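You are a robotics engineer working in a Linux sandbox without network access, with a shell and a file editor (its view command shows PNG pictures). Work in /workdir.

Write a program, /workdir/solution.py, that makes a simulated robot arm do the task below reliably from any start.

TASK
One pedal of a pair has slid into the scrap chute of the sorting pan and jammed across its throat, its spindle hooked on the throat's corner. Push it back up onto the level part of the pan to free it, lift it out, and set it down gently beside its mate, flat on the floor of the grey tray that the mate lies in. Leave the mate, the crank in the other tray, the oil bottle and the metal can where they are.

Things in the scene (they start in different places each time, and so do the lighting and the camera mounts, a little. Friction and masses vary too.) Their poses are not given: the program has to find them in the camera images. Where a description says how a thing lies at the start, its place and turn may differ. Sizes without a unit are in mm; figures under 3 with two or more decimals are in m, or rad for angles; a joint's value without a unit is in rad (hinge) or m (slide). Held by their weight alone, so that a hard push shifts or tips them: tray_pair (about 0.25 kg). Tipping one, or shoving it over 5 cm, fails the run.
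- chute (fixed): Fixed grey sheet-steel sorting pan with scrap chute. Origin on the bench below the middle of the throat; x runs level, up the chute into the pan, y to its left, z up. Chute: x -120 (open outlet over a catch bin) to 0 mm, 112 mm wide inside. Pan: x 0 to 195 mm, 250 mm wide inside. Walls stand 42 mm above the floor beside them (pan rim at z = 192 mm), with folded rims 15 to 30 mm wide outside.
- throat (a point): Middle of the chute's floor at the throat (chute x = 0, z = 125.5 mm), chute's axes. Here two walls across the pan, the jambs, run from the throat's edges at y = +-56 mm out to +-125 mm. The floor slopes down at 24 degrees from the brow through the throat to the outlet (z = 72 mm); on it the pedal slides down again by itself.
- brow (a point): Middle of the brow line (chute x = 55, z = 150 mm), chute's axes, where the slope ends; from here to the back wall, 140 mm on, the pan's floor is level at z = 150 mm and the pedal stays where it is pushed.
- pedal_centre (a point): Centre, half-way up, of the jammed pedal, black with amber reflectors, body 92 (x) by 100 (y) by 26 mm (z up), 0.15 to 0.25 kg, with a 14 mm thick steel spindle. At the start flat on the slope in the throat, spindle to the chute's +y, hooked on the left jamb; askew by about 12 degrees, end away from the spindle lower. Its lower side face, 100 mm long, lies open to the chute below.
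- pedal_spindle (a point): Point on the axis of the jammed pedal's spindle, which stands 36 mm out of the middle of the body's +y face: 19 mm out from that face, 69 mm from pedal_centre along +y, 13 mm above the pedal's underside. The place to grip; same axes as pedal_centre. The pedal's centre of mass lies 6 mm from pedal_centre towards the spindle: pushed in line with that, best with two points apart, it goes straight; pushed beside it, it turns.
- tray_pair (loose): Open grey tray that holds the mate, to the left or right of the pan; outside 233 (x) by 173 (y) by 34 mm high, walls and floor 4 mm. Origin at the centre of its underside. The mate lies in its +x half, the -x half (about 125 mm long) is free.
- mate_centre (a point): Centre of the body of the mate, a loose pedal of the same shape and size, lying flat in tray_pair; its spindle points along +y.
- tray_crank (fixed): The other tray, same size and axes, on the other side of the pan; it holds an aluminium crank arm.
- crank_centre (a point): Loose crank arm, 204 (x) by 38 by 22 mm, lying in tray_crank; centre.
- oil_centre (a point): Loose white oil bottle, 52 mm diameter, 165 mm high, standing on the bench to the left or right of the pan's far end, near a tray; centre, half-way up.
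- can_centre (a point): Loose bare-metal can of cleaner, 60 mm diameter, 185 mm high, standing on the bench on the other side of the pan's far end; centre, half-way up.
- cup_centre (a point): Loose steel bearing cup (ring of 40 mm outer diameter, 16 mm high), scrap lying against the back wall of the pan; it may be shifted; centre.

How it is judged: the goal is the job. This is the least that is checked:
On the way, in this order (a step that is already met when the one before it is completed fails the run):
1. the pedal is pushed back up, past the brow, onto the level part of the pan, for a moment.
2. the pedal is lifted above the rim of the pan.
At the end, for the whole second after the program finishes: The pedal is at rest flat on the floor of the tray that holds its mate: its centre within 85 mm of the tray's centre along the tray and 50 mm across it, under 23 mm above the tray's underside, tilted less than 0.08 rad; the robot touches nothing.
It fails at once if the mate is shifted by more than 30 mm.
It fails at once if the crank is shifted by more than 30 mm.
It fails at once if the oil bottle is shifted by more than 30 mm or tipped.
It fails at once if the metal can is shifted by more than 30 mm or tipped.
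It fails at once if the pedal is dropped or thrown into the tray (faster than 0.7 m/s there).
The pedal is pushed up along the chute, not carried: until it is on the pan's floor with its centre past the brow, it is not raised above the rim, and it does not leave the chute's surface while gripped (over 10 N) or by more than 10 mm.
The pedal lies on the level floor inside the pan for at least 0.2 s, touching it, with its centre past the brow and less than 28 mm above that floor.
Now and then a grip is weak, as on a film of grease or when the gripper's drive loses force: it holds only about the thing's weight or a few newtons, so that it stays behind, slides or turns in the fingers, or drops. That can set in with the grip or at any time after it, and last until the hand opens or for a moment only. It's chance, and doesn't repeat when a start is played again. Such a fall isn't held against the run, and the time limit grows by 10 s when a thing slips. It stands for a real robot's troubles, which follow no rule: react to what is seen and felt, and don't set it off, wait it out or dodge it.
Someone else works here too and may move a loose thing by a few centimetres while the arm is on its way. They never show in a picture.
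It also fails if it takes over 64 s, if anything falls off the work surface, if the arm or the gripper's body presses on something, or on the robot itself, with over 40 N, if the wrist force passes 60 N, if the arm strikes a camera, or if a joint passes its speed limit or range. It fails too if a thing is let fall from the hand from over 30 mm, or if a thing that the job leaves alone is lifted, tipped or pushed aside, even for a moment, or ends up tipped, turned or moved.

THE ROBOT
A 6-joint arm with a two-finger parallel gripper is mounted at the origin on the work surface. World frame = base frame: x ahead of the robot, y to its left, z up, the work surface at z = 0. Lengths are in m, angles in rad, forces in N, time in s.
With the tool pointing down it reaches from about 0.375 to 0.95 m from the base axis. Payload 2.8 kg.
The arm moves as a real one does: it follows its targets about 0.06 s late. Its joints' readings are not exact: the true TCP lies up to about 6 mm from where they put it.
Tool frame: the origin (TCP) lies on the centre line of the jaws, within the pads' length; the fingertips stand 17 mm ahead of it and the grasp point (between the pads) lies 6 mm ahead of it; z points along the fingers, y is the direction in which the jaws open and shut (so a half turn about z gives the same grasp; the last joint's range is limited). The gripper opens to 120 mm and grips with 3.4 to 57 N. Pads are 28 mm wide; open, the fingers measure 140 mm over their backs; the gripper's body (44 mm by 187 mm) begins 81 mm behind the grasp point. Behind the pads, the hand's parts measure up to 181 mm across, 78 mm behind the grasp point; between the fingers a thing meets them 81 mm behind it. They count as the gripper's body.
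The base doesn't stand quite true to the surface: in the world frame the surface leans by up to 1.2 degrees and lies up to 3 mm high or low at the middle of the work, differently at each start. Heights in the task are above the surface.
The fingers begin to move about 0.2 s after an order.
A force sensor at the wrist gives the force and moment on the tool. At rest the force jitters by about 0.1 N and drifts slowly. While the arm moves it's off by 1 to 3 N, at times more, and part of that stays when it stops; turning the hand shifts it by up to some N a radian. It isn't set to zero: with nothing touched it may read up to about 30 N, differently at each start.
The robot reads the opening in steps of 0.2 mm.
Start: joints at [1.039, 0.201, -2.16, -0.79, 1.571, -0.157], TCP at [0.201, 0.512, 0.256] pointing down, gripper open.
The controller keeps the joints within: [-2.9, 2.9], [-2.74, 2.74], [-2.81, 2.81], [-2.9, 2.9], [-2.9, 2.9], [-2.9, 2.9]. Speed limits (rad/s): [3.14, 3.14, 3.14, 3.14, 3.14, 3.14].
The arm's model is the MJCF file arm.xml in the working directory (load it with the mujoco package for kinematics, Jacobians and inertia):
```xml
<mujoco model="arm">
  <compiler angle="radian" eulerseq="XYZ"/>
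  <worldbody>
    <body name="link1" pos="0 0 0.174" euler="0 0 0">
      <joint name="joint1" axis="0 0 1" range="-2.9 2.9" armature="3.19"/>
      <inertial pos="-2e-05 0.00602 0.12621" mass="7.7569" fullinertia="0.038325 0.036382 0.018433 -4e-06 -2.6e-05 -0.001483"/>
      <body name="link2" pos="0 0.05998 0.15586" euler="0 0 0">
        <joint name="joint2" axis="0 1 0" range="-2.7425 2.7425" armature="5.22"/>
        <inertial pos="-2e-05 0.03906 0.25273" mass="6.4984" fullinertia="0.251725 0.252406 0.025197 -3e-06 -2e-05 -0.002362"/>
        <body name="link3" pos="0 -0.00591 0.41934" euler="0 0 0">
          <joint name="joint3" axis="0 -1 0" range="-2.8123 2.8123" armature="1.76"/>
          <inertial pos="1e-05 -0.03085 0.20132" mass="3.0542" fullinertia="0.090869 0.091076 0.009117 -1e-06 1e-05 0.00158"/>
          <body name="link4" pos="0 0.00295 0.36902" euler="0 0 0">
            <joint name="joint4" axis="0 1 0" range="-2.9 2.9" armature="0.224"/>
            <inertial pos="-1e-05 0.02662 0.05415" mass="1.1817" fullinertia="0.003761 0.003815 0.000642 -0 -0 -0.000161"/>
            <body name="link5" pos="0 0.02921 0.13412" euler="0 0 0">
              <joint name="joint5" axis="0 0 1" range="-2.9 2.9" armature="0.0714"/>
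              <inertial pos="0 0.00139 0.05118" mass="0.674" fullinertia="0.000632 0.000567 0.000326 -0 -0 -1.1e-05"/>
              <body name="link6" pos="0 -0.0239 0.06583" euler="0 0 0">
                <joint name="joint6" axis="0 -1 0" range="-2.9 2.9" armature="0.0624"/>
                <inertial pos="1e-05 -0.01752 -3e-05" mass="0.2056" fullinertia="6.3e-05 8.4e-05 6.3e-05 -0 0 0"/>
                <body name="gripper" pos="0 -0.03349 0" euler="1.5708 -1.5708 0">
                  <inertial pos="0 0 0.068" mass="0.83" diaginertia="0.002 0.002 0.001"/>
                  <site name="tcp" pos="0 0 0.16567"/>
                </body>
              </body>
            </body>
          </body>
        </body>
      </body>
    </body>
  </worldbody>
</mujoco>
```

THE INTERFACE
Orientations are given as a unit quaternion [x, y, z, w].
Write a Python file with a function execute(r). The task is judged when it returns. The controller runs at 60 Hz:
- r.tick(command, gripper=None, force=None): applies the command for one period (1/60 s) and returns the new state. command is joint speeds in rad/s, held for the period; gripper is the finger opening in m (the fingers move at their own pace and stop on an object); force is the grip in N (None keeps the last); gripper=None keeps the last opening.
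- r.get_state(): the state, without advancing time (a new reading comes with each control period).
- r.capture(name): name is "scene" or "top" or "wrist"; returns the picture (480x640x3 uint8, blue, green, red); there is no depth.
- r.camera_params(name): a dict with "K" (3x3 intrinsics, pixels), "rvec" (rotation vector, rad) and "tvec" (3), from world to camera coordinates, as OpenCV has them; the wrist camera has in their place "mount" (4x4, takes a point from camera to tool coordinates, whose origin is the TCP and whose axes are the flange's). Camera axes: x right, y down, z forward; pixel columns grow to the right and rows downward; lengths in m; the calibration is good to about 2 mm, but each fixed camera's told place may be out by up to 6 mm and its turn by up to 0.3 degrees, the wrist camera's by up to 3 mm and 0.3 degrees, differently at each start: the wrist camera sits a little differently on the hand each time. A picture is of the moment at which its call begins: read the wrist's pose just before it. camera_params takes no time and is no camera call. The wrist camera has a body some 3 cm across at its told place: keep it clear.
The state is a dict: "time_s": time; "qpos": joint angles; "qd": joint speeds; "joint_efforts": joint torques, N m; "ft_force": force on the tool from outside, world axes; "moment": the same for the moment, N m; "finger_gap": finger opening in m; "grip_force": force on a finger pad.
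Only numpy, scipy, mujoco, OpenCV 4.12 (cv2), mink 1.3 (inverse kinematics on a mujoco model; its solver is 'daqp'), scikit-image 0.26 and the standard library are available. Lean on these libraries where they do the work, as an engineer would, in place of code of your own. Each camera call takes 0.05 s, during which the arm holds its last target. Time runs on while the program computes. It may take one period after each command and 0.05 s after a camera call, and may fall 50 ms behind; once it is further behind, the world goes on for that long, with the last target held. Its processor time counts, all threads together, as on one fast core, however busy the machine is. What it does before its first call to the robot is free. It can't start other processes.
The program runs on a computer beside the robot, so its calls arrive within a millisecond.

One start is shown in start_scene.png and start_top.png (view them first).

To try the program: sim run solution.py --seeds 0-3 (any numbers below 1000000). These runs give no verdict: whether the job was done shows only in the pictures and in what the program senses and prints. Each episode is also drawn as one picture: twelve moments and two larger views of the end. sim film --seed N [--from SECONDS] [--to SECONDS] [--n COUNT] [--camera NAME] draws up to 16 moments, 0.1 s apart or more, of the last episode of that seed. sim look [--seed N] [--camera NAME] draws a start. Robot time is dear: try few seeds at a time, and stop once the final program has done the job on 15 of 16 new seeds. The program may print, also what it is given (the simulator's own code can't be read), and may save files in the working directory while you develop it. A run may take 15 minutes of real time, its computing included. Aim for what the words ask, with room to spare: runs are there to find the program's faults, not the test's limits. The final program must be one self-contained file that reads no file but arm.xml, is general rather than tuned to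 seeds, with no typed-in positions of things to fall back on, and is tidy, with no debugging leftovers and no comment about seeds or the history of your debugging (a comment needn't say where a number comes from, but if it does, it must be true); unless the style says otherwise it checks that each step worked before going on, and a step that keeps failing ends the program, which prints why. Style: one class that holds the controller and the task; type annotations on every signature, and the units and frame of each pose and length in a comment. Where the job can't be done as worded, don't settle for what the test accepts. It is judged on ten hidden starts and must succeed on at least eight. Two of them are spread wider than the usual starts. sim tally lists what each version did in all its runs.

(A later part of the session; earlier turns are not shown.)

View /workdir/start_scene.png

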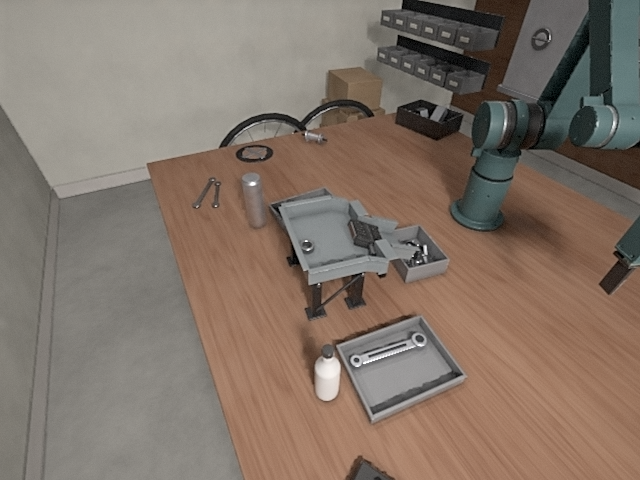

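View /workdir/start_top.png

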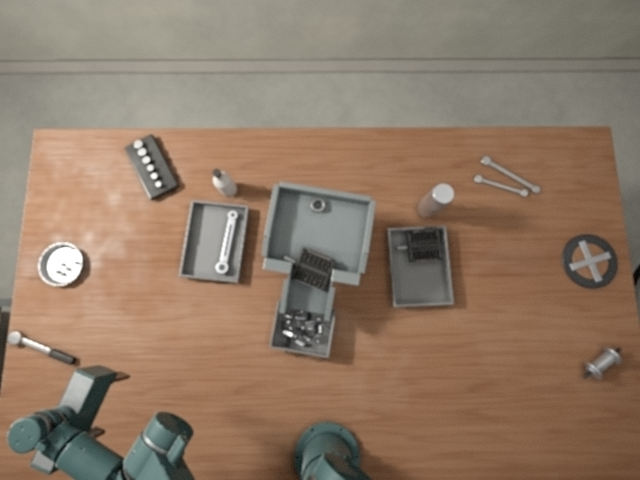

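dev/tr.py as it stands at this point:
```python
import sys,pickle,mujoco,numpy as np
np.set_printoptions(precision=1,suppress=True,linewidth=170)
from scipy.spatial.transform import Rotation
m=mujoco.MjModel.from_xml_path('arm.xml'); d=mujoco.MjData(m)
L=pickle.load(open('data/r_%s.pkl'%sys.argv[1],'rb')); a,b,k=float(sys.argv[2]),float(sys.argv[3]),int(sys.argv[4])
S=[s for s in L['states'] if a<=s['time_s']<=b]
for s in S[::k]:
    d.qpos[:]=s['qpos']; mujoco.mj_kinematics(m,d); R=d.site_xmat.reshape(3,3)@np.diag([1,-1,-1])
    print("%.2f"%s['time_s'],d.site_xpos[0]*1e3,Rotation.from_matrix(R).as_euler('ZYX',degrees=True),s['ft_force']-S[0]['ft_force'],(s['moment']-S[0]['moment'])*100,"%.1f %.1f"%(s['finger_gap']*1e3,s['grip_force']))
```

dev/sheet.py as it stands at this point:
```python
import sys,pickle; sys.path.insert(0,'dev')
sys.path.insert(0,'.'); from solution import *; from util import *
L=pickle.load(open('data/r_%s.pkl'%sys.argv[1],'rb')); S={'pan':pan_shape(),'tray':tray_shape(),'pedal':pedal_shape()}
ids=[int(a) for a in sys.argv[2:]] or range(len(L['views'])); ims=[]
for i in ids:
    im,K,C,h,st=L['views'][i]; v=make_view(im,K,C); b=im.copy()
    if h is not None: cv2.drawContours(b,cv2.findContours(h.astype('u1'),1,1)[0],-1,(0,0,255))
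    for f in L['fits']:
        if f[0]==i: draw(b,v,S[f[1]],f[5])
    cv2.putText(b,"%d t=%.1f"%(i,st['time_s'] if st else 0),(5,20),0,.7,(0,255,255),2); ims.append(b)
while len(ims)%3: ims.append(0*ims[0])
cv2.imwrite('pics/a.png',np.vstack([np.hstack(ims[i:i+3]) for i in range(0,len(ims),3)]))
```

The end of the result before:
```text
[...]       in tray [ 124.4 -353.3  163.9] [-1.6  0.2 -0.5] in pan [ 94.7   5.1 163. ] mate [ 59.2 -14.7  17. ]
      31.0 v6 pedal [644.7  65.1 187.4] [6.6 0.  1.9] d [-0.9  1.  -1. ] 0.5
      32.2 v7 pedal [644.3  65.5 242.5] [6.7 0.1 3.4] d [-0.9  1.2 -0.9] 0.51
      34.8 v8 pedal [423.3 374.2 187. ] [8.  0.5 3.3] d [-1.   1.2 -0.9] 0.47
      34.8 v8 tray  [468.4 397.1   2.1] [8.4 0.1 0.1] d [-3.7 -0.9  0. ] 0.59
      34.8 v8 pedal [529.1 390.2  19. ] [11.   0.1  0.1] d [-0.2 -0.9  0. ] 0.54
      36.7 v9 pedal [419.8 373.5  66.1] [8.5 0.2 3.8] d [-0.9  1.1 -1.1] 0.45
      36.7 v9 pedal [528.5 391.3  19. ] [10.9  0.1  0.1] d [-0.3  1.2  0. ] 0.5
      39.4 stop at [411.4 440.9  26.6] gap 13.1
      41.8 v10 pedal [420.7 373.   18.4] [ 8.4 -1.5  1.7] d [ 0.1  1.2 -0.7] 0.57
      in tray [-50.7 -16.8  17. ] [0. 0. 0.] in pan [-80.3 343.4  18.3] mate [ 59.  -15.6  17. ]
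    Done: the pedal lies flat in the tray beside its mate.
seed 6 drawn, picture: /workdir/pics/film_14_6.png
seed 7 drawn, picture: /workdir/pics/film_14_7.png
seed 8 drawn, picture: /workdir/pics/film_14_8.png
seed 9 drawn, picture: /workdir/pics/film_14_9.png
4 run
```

```bash
cd /workdir; python dev/tr.py 28236 16.0 17.6 4; python dev/tr.py 50537 16.3 17.7 4;  python dev/tr.py 50537 22.9 24.2 4; python dev/tr.py 50537 29.5 31 6; echo; python dev/tr.py 31163 18.3 23 5; python dev/sheet.py 31163 3 4 5 6 7 8; sim film --seed 7 --from 20.5 --to 30 --n 16
```

View /workdir/pics/a.png

```text
16.01 [563.5 138.4 175.2] [-81.1  -0.3  -0.4] [0. 0. 0.] [0. 0. 0.] 40.0 0.0
16.07 [563.4 138.4 173.7] [-81.1  -0.3  -0.5] [-0.1  0.3  0.5] [ 2.2 -0.3 -0.2] 40.0 0.0
16.14 [563.4 138.6 173.2] [-81.1  -0.3  -0.4] [-0.1  0.5  0.4] [ 1.4  0.4 -0.5] 40.0 0.0
16.21 [563.7 138.6 173.5] [-81.1  -0.3  -0.4] [0.  0.2 1.1] [ 0.7 -0.1  0.6] 40.0 0.0
16.27 [563.7 138.6 173.4] [-81.1  -0.3  -0.4] [-0.2  0.2  0.6] [0.7 0.5 1.3] 40.0 0.0
16.34 [563.6 138.6 173.4] [-81.1  -0.3  -0.4] [-0.   0.1  0.6] [ 1.4  0.1 -0.3] 40.0 0.0
16.41 [563.7 138.6 173.5] [-81.1  -0.3  -0.4] [-0.3  0.3  0.7] [1.3 0.7 0.1] 40.0 0.0
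16.48 [563.6 138.6 173.4] [-81.1  -0.3  -0.4] [-0.1  0.5  0.5] [1.1 0.6 0.9] 40.0 0.0
16.54 [563.7 138.6 173.5] [-81.1  -0.3  -0.4] [-0.1  0.3  0.7] [ 0.5  1.  -0.6] 33.9 0.0
16.61 [563.6 138.6 173.4] [-81.1  -0.3  -0.4] [-0.4  0.4  0.8] [0.7 0.7 0.6] 18.0 0.0
16.68 [563.6 138.6 173.4] [-81.1  -0.3  -0.4] [-0.3  0.   0.5] [-0.5  4.8  0.3] 13.1 55.0
16.74 [563.6 138.6 173.4] [-81.1  -0.3  -0.4] [0.1 0.2 0.3] [ 0.7 -2.5  0.2] 13.1 55.0
16.81 [563.6 138.6 173.4] [-81.1  -0.3  -0.4] [-0.8  0.2  1.1] [-0.3  9.4 -6. ] 13.1 55.0
16.88 [563.6 138.6 173.4] [-81.1  -0.3  -0.4] [-0.4  0.4  0.7] [-0.7  8.7 -2.8] 13.7 8.3
16.94 [563.6 138.7 173.4] [-81.1  -0.3  -0.4] [ 0.  -0.3  0.5] [-13.6   1.3  -1.9] 13.9 6.6
17.01 [563.5 139.2 173.4] [-81.   -0.3  -0.4] [ 0.  -0.2  0.7] [-10.9  -0.3   0.2] 13.9 6.5
17.07 [563.3 139.7 173.4] [-81.   -0.3  -0.4] [ 0.1 -0.2  0.7] [-10.1  -0.4   0.1] 13.9 6.5
17.14 [563.2 140.  173.4] [-81.   -0.3  -0.4] [0.7 0.4 0.2] [-3.6 -7.6  0.2] 13.9 6.5
17.21 [562.1 140.  174.3] [-80.9  -0.3  -0.6] [-0.3  0.6 -0.1] [ 2.8 -5.4  3.3] 13.9 6.5
17.27 [561.2 139.9 177.4] [-81.   -0.3  -0.7] [ 0.5  0.6 -0. ] [ 2.7 -8.7  4.4] 13.9 6.5
17.34 [560.6 139.9 181.6] [-81.   -0.3  -0.7] [-0.8  0.9  0.7] [ 0.6 10.5  0.8] 13.7 6.5
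17.41 [562.6 140.1 188.1] [-81.   -0.3  -0.4] [1.2 0.9 2.4] [0.7 1.4 0.7] 5.9 0.0
17.48 [564.7 140.5 191.2] [-81.   -0.3   0. ] [ 0.6 -0.1  2.6] [ 5.1 -6.3  0. ] 1.4 0.0
17.54 [564.9 141.5 187.7] [-81.   -0.1  -0. ] [-1.1  3.9  7.5] [63.8 19.6 -1.1] 0.4 3.7
16.30 [640.5 136.9 171.9] [-81.5  -0.3  -0.3] [0. 0. 0.] [0. 0. 0.] 40.0 0.0
16.37 [640.6 137.  172. ] [-81.5  -0.3  -0.3] [ 0.4 -0.3  0.4] [ 0.5 -1.3 -0. ] 40.0 0.0
16.43 [640.5 136.9 171.8] [-81.5  -0.3  -0.3] [-0.1 -0.5 -0. ] [ 0.4 -0.3  0.7] 40.0 0.0
16.50 [640.6 137.  172. ] [-81.5  -0.3  -0.3] [ 0.2 -0.5  0.2] [ 0.9 -1.9 -1.2] 40.0 0.0
16.57 [640.5 136.9 171.9] [-81.5  -0.3  -0.3] [ 0.6 -0.8  0.1] [ 0.1 -0.5 -0.9] 40.0 0.0
16.63 [640.5 136.9 171.9] [-81.5  -0.3  -0.3] [-0.  -0.5  0. ] [ 0.7 -0.2 -1.4] 36.7 0.0
16.70 [640.6 136.9 172. ] [-81.5  -0.3  -0.3] [ 0.3 -0.6 -0.2] [ 0.  -0.4 -0.2] 22.2 0.0
16.77 [640.6 136.9 172. ] [-81.5  -0.3  -0.3] [ 0.  -0.9 -0.1] [ 0.2 -2.9 -1.1] 13.1 55.0
16.83 [640.6 136.9 172. ] [-81.5  -0.3  -0.3] [ 0.1 -0.7  0.3] [-0.   0.4 -2.7] 13.1 55.0
16.90 [640.6 136.9 172. ] [-81.5  -0.3  -0.3] [-0.1 -0.6  0.3] [ 0.4  1.3 -1.2] 13.1 55.0
16.97 [640.6 137.  172. ] [-81.5  -0.3  -0.3] [ 0.2 -0.5 -0. ] [ 2.2 -3.4  1. ] 13.7 17.3
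17.03 [640.6 137.  172. ] [-81.5  -0.3  -0.3] [ 0.6 -0.4 -0.2] [ 0.8 -6.3  1.6] 13.9 4.9
17.10 [640.5 137.3 172. ] [-81.5  -0.4  -0.3] [ 0.4 -0.9  0.2] [-7.7 -6.4  1. ] 13.9 4.5
17.17 [640.4 138.  172. ] [-81.4  -0.4  -0.3] [ 0.7 -0.7  0.1] [-8.8 -7.3  0.5] 13.9 4.5
17.23 [640.3 138.3 172. ] [-81.4  -0.4  -0.3] [ 0.2 -1.  -0.2] [-7.7 -4.9 -0.2] 13.9 4.5
17.30 [639.5 138.5 172. ] [-81.4  -0.3  -0.4] [ 1.1 -1.5 -0.8] [  2.4 -13.7   3. ] 13.9 4.5
17.37 [638.1 138.5 173.9] [-81.4  -0.3  -0.7] [ 0.3 -1.2 -1.6] [ 2.3 -5.2  0.6] 13.9 4.5
17.43 [637.8 138.4 178.5] [-81.4  -0.3  -0.6] [-0.1 -1.5  0. ] [ 0.7 -8.4  1.9] 13.9 4.5
17.50 [638.3 138.5 184.1] [-81.4  -0.3  -0.5] [-2.4 -1.2  4.4] [-6.2 53.8 -2.4] 9.8 4.8
17.57 [641.  138.8 189.6] [-81.4  -0.4   0. ] [ 1.5 -1.1  3.5] [ 0.8 -9.7 -0.3] 2.4 0.0
17.63 [640.6 140.5 186.2] [-81.4  -0.   -0. ] [-1.4  5.5  7.9] [109.1  37.7  -2.8] 0.6 5.1
17.70 [640.9 139.3 184.6] [-81.5  -0.3  -0.1] [-2.9  0.9  9.4] [31.3 76.6 -7.1] 0.4 5.1
22.91 [637.5 135.  172. ] [-81.7  -0.3  -0.3] [0. 0. 0.] [0. 0. 0.] 40.0 0.0
22.98 [637.4 135.  171.8] [-81.7  -0.3  -0.3] [ 0.2  0.5 -0.2] [-2.4  1.6  0.2] 40.0 0.0
23.04 [637.5 135.  172. ] [-81.7  -0.3  -0.3] [-0.1  0.2  0.5] [-2.1  1.3 -0.6] 40.0 0.0
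23.11 [637.4 135.  171.9] [-81.7  -0.3  -0.3] [-0.2 -0.1  0.4] [-1.5  0.8 -0.1] 40.0 0.0
23.18 [637.4 135.  171.9] [-81.7  -0.3  -0.3] [-0.3 -0.1  0.4] [-1.6  1.6  0.6] 33.9 0.0
23.24 [637.5 135.  171.9] [-81.7  -0.3  -0.3] [0.2 0.1 0.6] [-1.6  1.9 -0.2] 18.0 0.0
23.31 [637.4 135.  171.9] [-81.7  -0.3  -0.3] [0.  0.2 0.6] [ 0.1 -3.1 -0. ] 13.1 55.0
23.38 [637.4 135.  171.9] [-81.7  -0.3  -0.3] [0.1 0.3 0.7] [-1.8  3.8 -0.8] 13.1 55.0
23.44 [637.4 135.  171.9] [-81.7  -0.3  -0.3] [-0.3  0.2  0.5] [-1.4  3.6 -0.7] 13.1 55.0
23.51 [637.4 135.3 171.9] [-81.7  -0.4  -0.3] [ 0.4 -0.2  0.6] [-12.4  -3.4   0.9] 13.7 11.0
23.57 [637.2 135.9 171.9] [-81.6  -0.4  -0.3] [ 0.4 -0.5  0.7] [-11.4  -0.5  -0.2] 13.7 7.3
23.64 [637.1 136.3 171.9] [-81.6  -0.4  -0.3] [ 0.4 -0.4  0.4] [-10.    0.5   0.1] 13.9 7.1
23.71 [637.1 136.4 171.9] [-81.6  -0.4  -0.3] [ 0.3 -0.4  0.3] [-11.7  -0.9  -0.4] 13.9 7.1
23.77 [637.1 136.4 171.9] [-81.6  -0.4  -0.3] [ 0.8 -0.3  0.1] [-10.9  -5.6   0.2] 13.9 7.1
23.84 [635.9 136.4 172.2] [-81.6  -0.4  -0.5] [ 0.9  0.1 -1.9] [-3.4 -5.9  4.2] 13.9 7.1
23.91 [634.9 136.5 175.1] [-81.6  -0.4  -0.6] [ 0.6  0.9 -1.3] [-0.3 -5.9  5.1] 13.9 7.1
23.98 [634.7 136.4 180. ] [-81.6  -0.4  -0.6] [ 0.5 -0.2 -1.1] [-5.2  0.6  3.2] 13.9 7.1
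24.04 [635.6 136.5 185.5] [-81.6  -0.4  -0.4] [-0.6  0.8 -0.7] [-3.2  9.5 -3.2] 13.7 7.1
24.11 [637.6 136.7 191.6] [-81.6  -0.4  -0.1] [-1.4  0.2  0.1] [-3.3  5.5  0.1] 4.3 0.0
24.18 [638.7 136.9 192. ] [-81.6  -0.4   0.1] [1.1 0.4 2.3] [ 0.9 -8.7  0.6] 1.0 0.0
29.51 [637.3 134.8 171.8] [-83.6  -0.3  -0.3] [0. 0. 0.] [0. 0. 0.] 40.0 0.0
29.61 [637.4 134.9 171.9] [-83.6  -0.3  -0.3] [0.1 0.2 0.4] [ 0.9 -1.2 -0. ] 40.0 0.0
29.71 [637.4 134.9 171.9] [-83.6  -0.3  -0.3] [ 0.  -0.2  0.5] [ 0.4 -0.  -0.2] 33.9 0.0
29.81 [637.4 134.9 171.9] [-83.6  -0.3  -0.3] [-0.6  0.1  1.3] [ 0.4  9.3 -3.9] 13.1 55.0
29.91 [637.3 135.2 171.9] [-83.5  -0.4  -0.3] [ 0.2 -0.2  0.6] [-10.7  -1.4   0.1] 13.1 55.0
30.01 [637.1 136.1 171.9] [-83.4  -0.4  -0.3] [-0.2 -0.2  0.4] [-10.9  -1.4  -0.5] 13.1 55.0
30.11 [637.  136.4 171.9] [-83.4  -0.4  -0.3] [ 0.2 -0.3  0.2] [-9.1 -1.3  0.5] 13.1 55.0
30.21 [637.  136.5 171.9] [-83.4  -0.4  -0.3] [ 0.  -0.3  0.2] [-2.8 -2.  -0.9] 13.1 55.0
30.31 [637.  136.5 171.9] [-83.4  -0.4  -0.3] [0.6 0.1 0. ] [ 2.2 -8.9  1.7] 13.1 55.0
30.41 [634.9 136.4 173.1] [-83.4  -0.4  -0.7] [ 0.2 -0.6 -2.2] [13.2  3.2 -1.3] 13.1 55.0
30.51 [634.3 136.3 179.6] [-83.4  -0.4  -0.6] [-0.8  0.2 -1.4] [ 7.5  3.6 -1.1] 13.1 55.0
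30.61 [636.3 136.5 188.4] [-83.4  -0.4  -0.3] [ 1.1 -0.3 -0.9] [9.9 1.5 0.2] 13.1 55.0
30.71 [638.2 136.7 195.1] [-83.4  -0.4  -0. ] [ 0.8  0.3 -0.7] [10.8 -0.8  0.2] 13.1 55.0
30.81 [638.  136.3 196. ] [-83.5  -0.4  -0.1] [-0.   0.6 -0.8] [13.   1.4 -0.7] 13.1 55.0
30.91 [637.8 134.8 195.4] [-83.6  -0.4  -0.2] [ 0.2  0.1 -1.4] [8.5 1.8 0.4] 13.1 55.0

18.30 [663.6 135.3 177.7] [-98.6   0.7   0.4] [0. 0. 0.] [0. 0. 0.] 40.0 0.0
18.38 [663.5 135.3 177.6] [-98.6   0.7   0.4] [ 0.1  0.4 -0.3] [ 0.4  0.6 -0.1] 40.0 0.0
18.47 [663.6 135.3 177.6] [-98.6   0.7   0.4] [-0.1  0.2 -0. ] [-0.5 -1.   0.4] 40.0 0.0
18.55 [663.6 135.3 177.6] [-98.6   0.7   0.4] [-0.1  0.1 -0.3] [-0.8  0.1  0. ] 40.0 0.0
18.63 [663.6 135.3 177.6] [-98.6   0.7   0.4] [-0.   0.1 -0.2] [-0.7  0.2 -0.4] 33.9 0.0
18.72 [663.5 135.4 177.6] [-98.7   0.7   0.3] [-1.5  0.5  0.4] [ 2.6 25.4 -9.4] 13.7 15.3
18.80 [663.6 135.3 177.6] [-98.7   0.7   0.4] [ 0.7  0.5 -0.8] [ 3.4 -4.8  1.5] 13.1 54.9
18.88 [663.6 135.3 177.6] [-98.7   0.7   0.4] [ 0.3  0.4 -0.1] [ 0.1 -2.   3.6] 13.1 54.9
18.97 [663.6 135.3 177.6] [-98.7   0.7   0.4] [ 0.5 -0.6 -0.5] [-4.7 -5.6  2.2] 13.1 54.9
19.05 [663.4 136.1 177.6] [-98.7   0.7   0.4] [ 0.1 -0.4 -1. ] [-10.1  -0.5   1.6] 13.1 54.9
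19.13 [663.3 136.9 177.6] [-98.6   0.7   0.3] [ 0.8 -0.4 -0.6] [-11.1  -1.2   1.1] 13.1 54.9
19.22 [663.2 137.2 177.6] [-98.6   0.7   0.3] [ 0.6 -0.6 -0.4] [-11.3  -1.3  -0.3] 13.1 54.9
19.30 [662.1 137.3 177.8] [-98.6   0.7   0.1] [ 0.8 -0.5 -2. ] [ -0.1 -10.4   2.5] 13.1 54.9
19.38 [660.4 137.4 180.9] [-98.6   0.7  -0.1] [ 0.1 -0.5 -3.6] [10.6 -0.8  0.5] 13.1 54.9
19.47 [660.6 137.4 187.5] [-98.6   0.8   0. ] [-1.  -0.2 -2.5] [11.8  1.  -0.4] 13.1 54.9
19.55 [662.7 137.5 195.3] [-98.6   0.8   0.3] [ 0.4  0.1 -2.1] [11.3 -4.   0.9] 13.1 54.9
19.63 [664.3 137.7 200.9] [-98.6   0.9   0.6] [ 0.4  0.2 -1.2] [11.2 -4.4  0.1] 13.1 54.9
19.72 [664.2 137.4 202. ] [-98.6   0.8   0.5] [ 0.4 -0.2 -1.7] [ 8.8 -4.1  0.3] 13.1 54.9
19.80 [663.5 137.1 201.1] [-98.6   0.7   0.4] [-0.4 -0.1 -2.9] [11.9  2.7 -0.5] 13.1 54.9
19.88 [664.1 136.5 201.7] [-98.5   0.7   0.5] [ 0.6  1.2 -1.9] [13.5 -3.6  0.5] 13.1 54.9
19.97 [664.  135.  201.2] [-98.6   0.6   0.4] [-0.2 -0.  -2.4] [10.4 -0.5  0.3] 13.1 54.9
20.23 [664.5 133.7 201.5] [-98.7   0.6   0.5] [ 0.4  0.8 -1.9] [11.  -2.6  1. ] 13.1 54.9
20.32 [664.4 133.8 201.3] [-98.7   0.6   0.4] [-0.1  0.8 -2.2] [12.8 -1.2  1.1] 13.1 54.9
20.40 [664.4 133.7 201.4] [-98.7   0.6   0.5] [ 0.2  0.4 -2.4] [11.3 -2.8  1.6] 13.1 54.9
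20.48 [664.3 133.7 201.3] [-98.7   0.6   0.4] [-0.1  0.4 -1.3] [13.7 -8.8  0.7] 13.1 54.9
20.57 [661.1 132.7 202.5] [-98.7   0.3  -0.5] [-1.4 -0.9 -4.8] [-2.5  6.7  4.5] 13.3 41.2
20.65 [662.2 132.9 218.2] [-98.7   0.2  -0.4] [ 0.1 -0.1 -3.5] [14.6  0.1  0.5] 13.1 55.0
20.73 [665.9 132.  238.8] [-98.7   0.1   0.3] [-0.2 -0.2 -1.4] [ 3.3 -7.9  0.7] 13.1 55.0
20.82 [667.1 132.4 251.1] [-98.8   0.1   0.5] [1.1 0.3 1. ] [ 9.  -8.9  0.5] 13.1 55.0
20.90 [664.8 133.9 251.9] [-98.7   0.    0.1] [-0.2  1.2 -1.2] [12.1 -1.9  1.6] 13.1 55.0
20.98 [663.3 135.3 250.3] [-98.6  -0.   -0.1] [-0.1  0.2 -2.9] [13.1  1.2  0.5] 13.1 55.0
21.07 [663.9 136.3 251.5] [-98.6   0.    0. ] [ 0.7 -0.  -1.5] [13.1 -7.3 -0.2] 13.1 55.0
21.41 [663.4 137.2 251.3] [-98.5  -0.   -0. ] [ 0.1  0.1 -2. ] [12.4 -3.4  0.8] 13.1 55.0
21.49 [663.5 137.2 251.9] [-98.5   0.    0. ] [ 0.   0.1 -1.3] [12.7 -4.5  0.8] 13.1 55.0
21.57 [663.3 137.1 251.5] [-98.5  -0.   -0. ] [-0.1  0.  -2.2] [13.4 -1.2  1.4] 13.1 55.0
21.66 [663.6 137.2 252. ] [-98.5   0.    0. ] [ 0.5  0.7 -2.1] [13.1 -3.1  1.1] 13.1 55.0
21.74 [663.  135.1 252.7] [-98.2   0.1   0.2] [ 1.1  1.9 -2.6] [ 36.3 -10.4   1. ] 13.1 55.0
21.82 [658.6 121.5 252.2] [-98.    0.1   0.1] [ 0.7  0.4 -1.3] [27.3 -8.1  0.1] 13.1 55.0
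21.91 [651.9 100.8 251.1] [-97.9  -0.1  -0.1] [ 1.1  0.8 -2.9] [14.1 -3.6  1.1] 13.1 55.0
21.99 [645.7  79.6 251.3] [-97.6  -0.1  -0. ] [-0.3  1.7 -1.1] [11.2 -4.1 -0.5] 13.1 55.0
22.07 [639.6  58.7 251.7] [-97.3  -0.1   0. ] [-0.9 -1.3 -0.7] [-9.9  0.9  0.3] 13.9 3.4
22.16 [633.6  38.9 252. ] [-97.   -0.1   0.1] [-1.2 -0.6 -1.1] [0.6 0.4 0.4] 13.9 3.4
22.24 [630.7  26.9 255.5] [-96.5   1.5   0.6] [ 2.5 18.8 13.1] [420.7 -30.6 -21.4] 13.1 55.0
22.32 [630.5  15.4 262.3] [-96.5   2.1   1.6] [-5.  20.9 29.2] [581.5 126.9 -27.7] 13.1 64.4
22.41 [630.8  17.5 261. ] [-96.7   0.6   1.4] [ 1.1  8.3 16.1] [184.9  20.9  -2.4] 12.9 64.1
22.49 [631.2  25.6 255.8] [-96.9  -0.7   0.7] [1.7 0.8 5.1] [-47.8 -14.6   0.8] 12.9 63.9
22.57 [630.7  29.7 252.7] [-96.9  -0.6   0.3] [0.5 2.1 6.7] [ 3.4 -1.7 -1.1] 12.9 63.3
22.66 [631.   30.3 252.3] [-97.   -0.5   0.2] [0.3 1.  5.7] [-20.6   2.1   0.2] 12.9 63.3
22.74 [631.1  30.8 252. ] [-97.   -0.5   0.1] [0.4 0.3 5.1] [-43.2   1.4   1.4] 12.9 63.1
22.82 [631.1  31.3 251.7] [-97.   -0.4   0. ] [ 0.6 -0.9  4.1] [-69.5 -21.2   4.5] 12.9 62.9
22.91 [630.6  33.  251.5] [-97.   -0.2  -0.4] [ 1.  -0.3  4. ] [-72.6 -33.    6.6] 12.9 61.8
22.99 [627.6  35.4 254.1] [-97.    0.2  -1.4] [-0.1 -1.  -4. ] [-4.9 -8.8  0.7] 12.9 58.6
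picture: /workdir/pics/part_1_7.png
```

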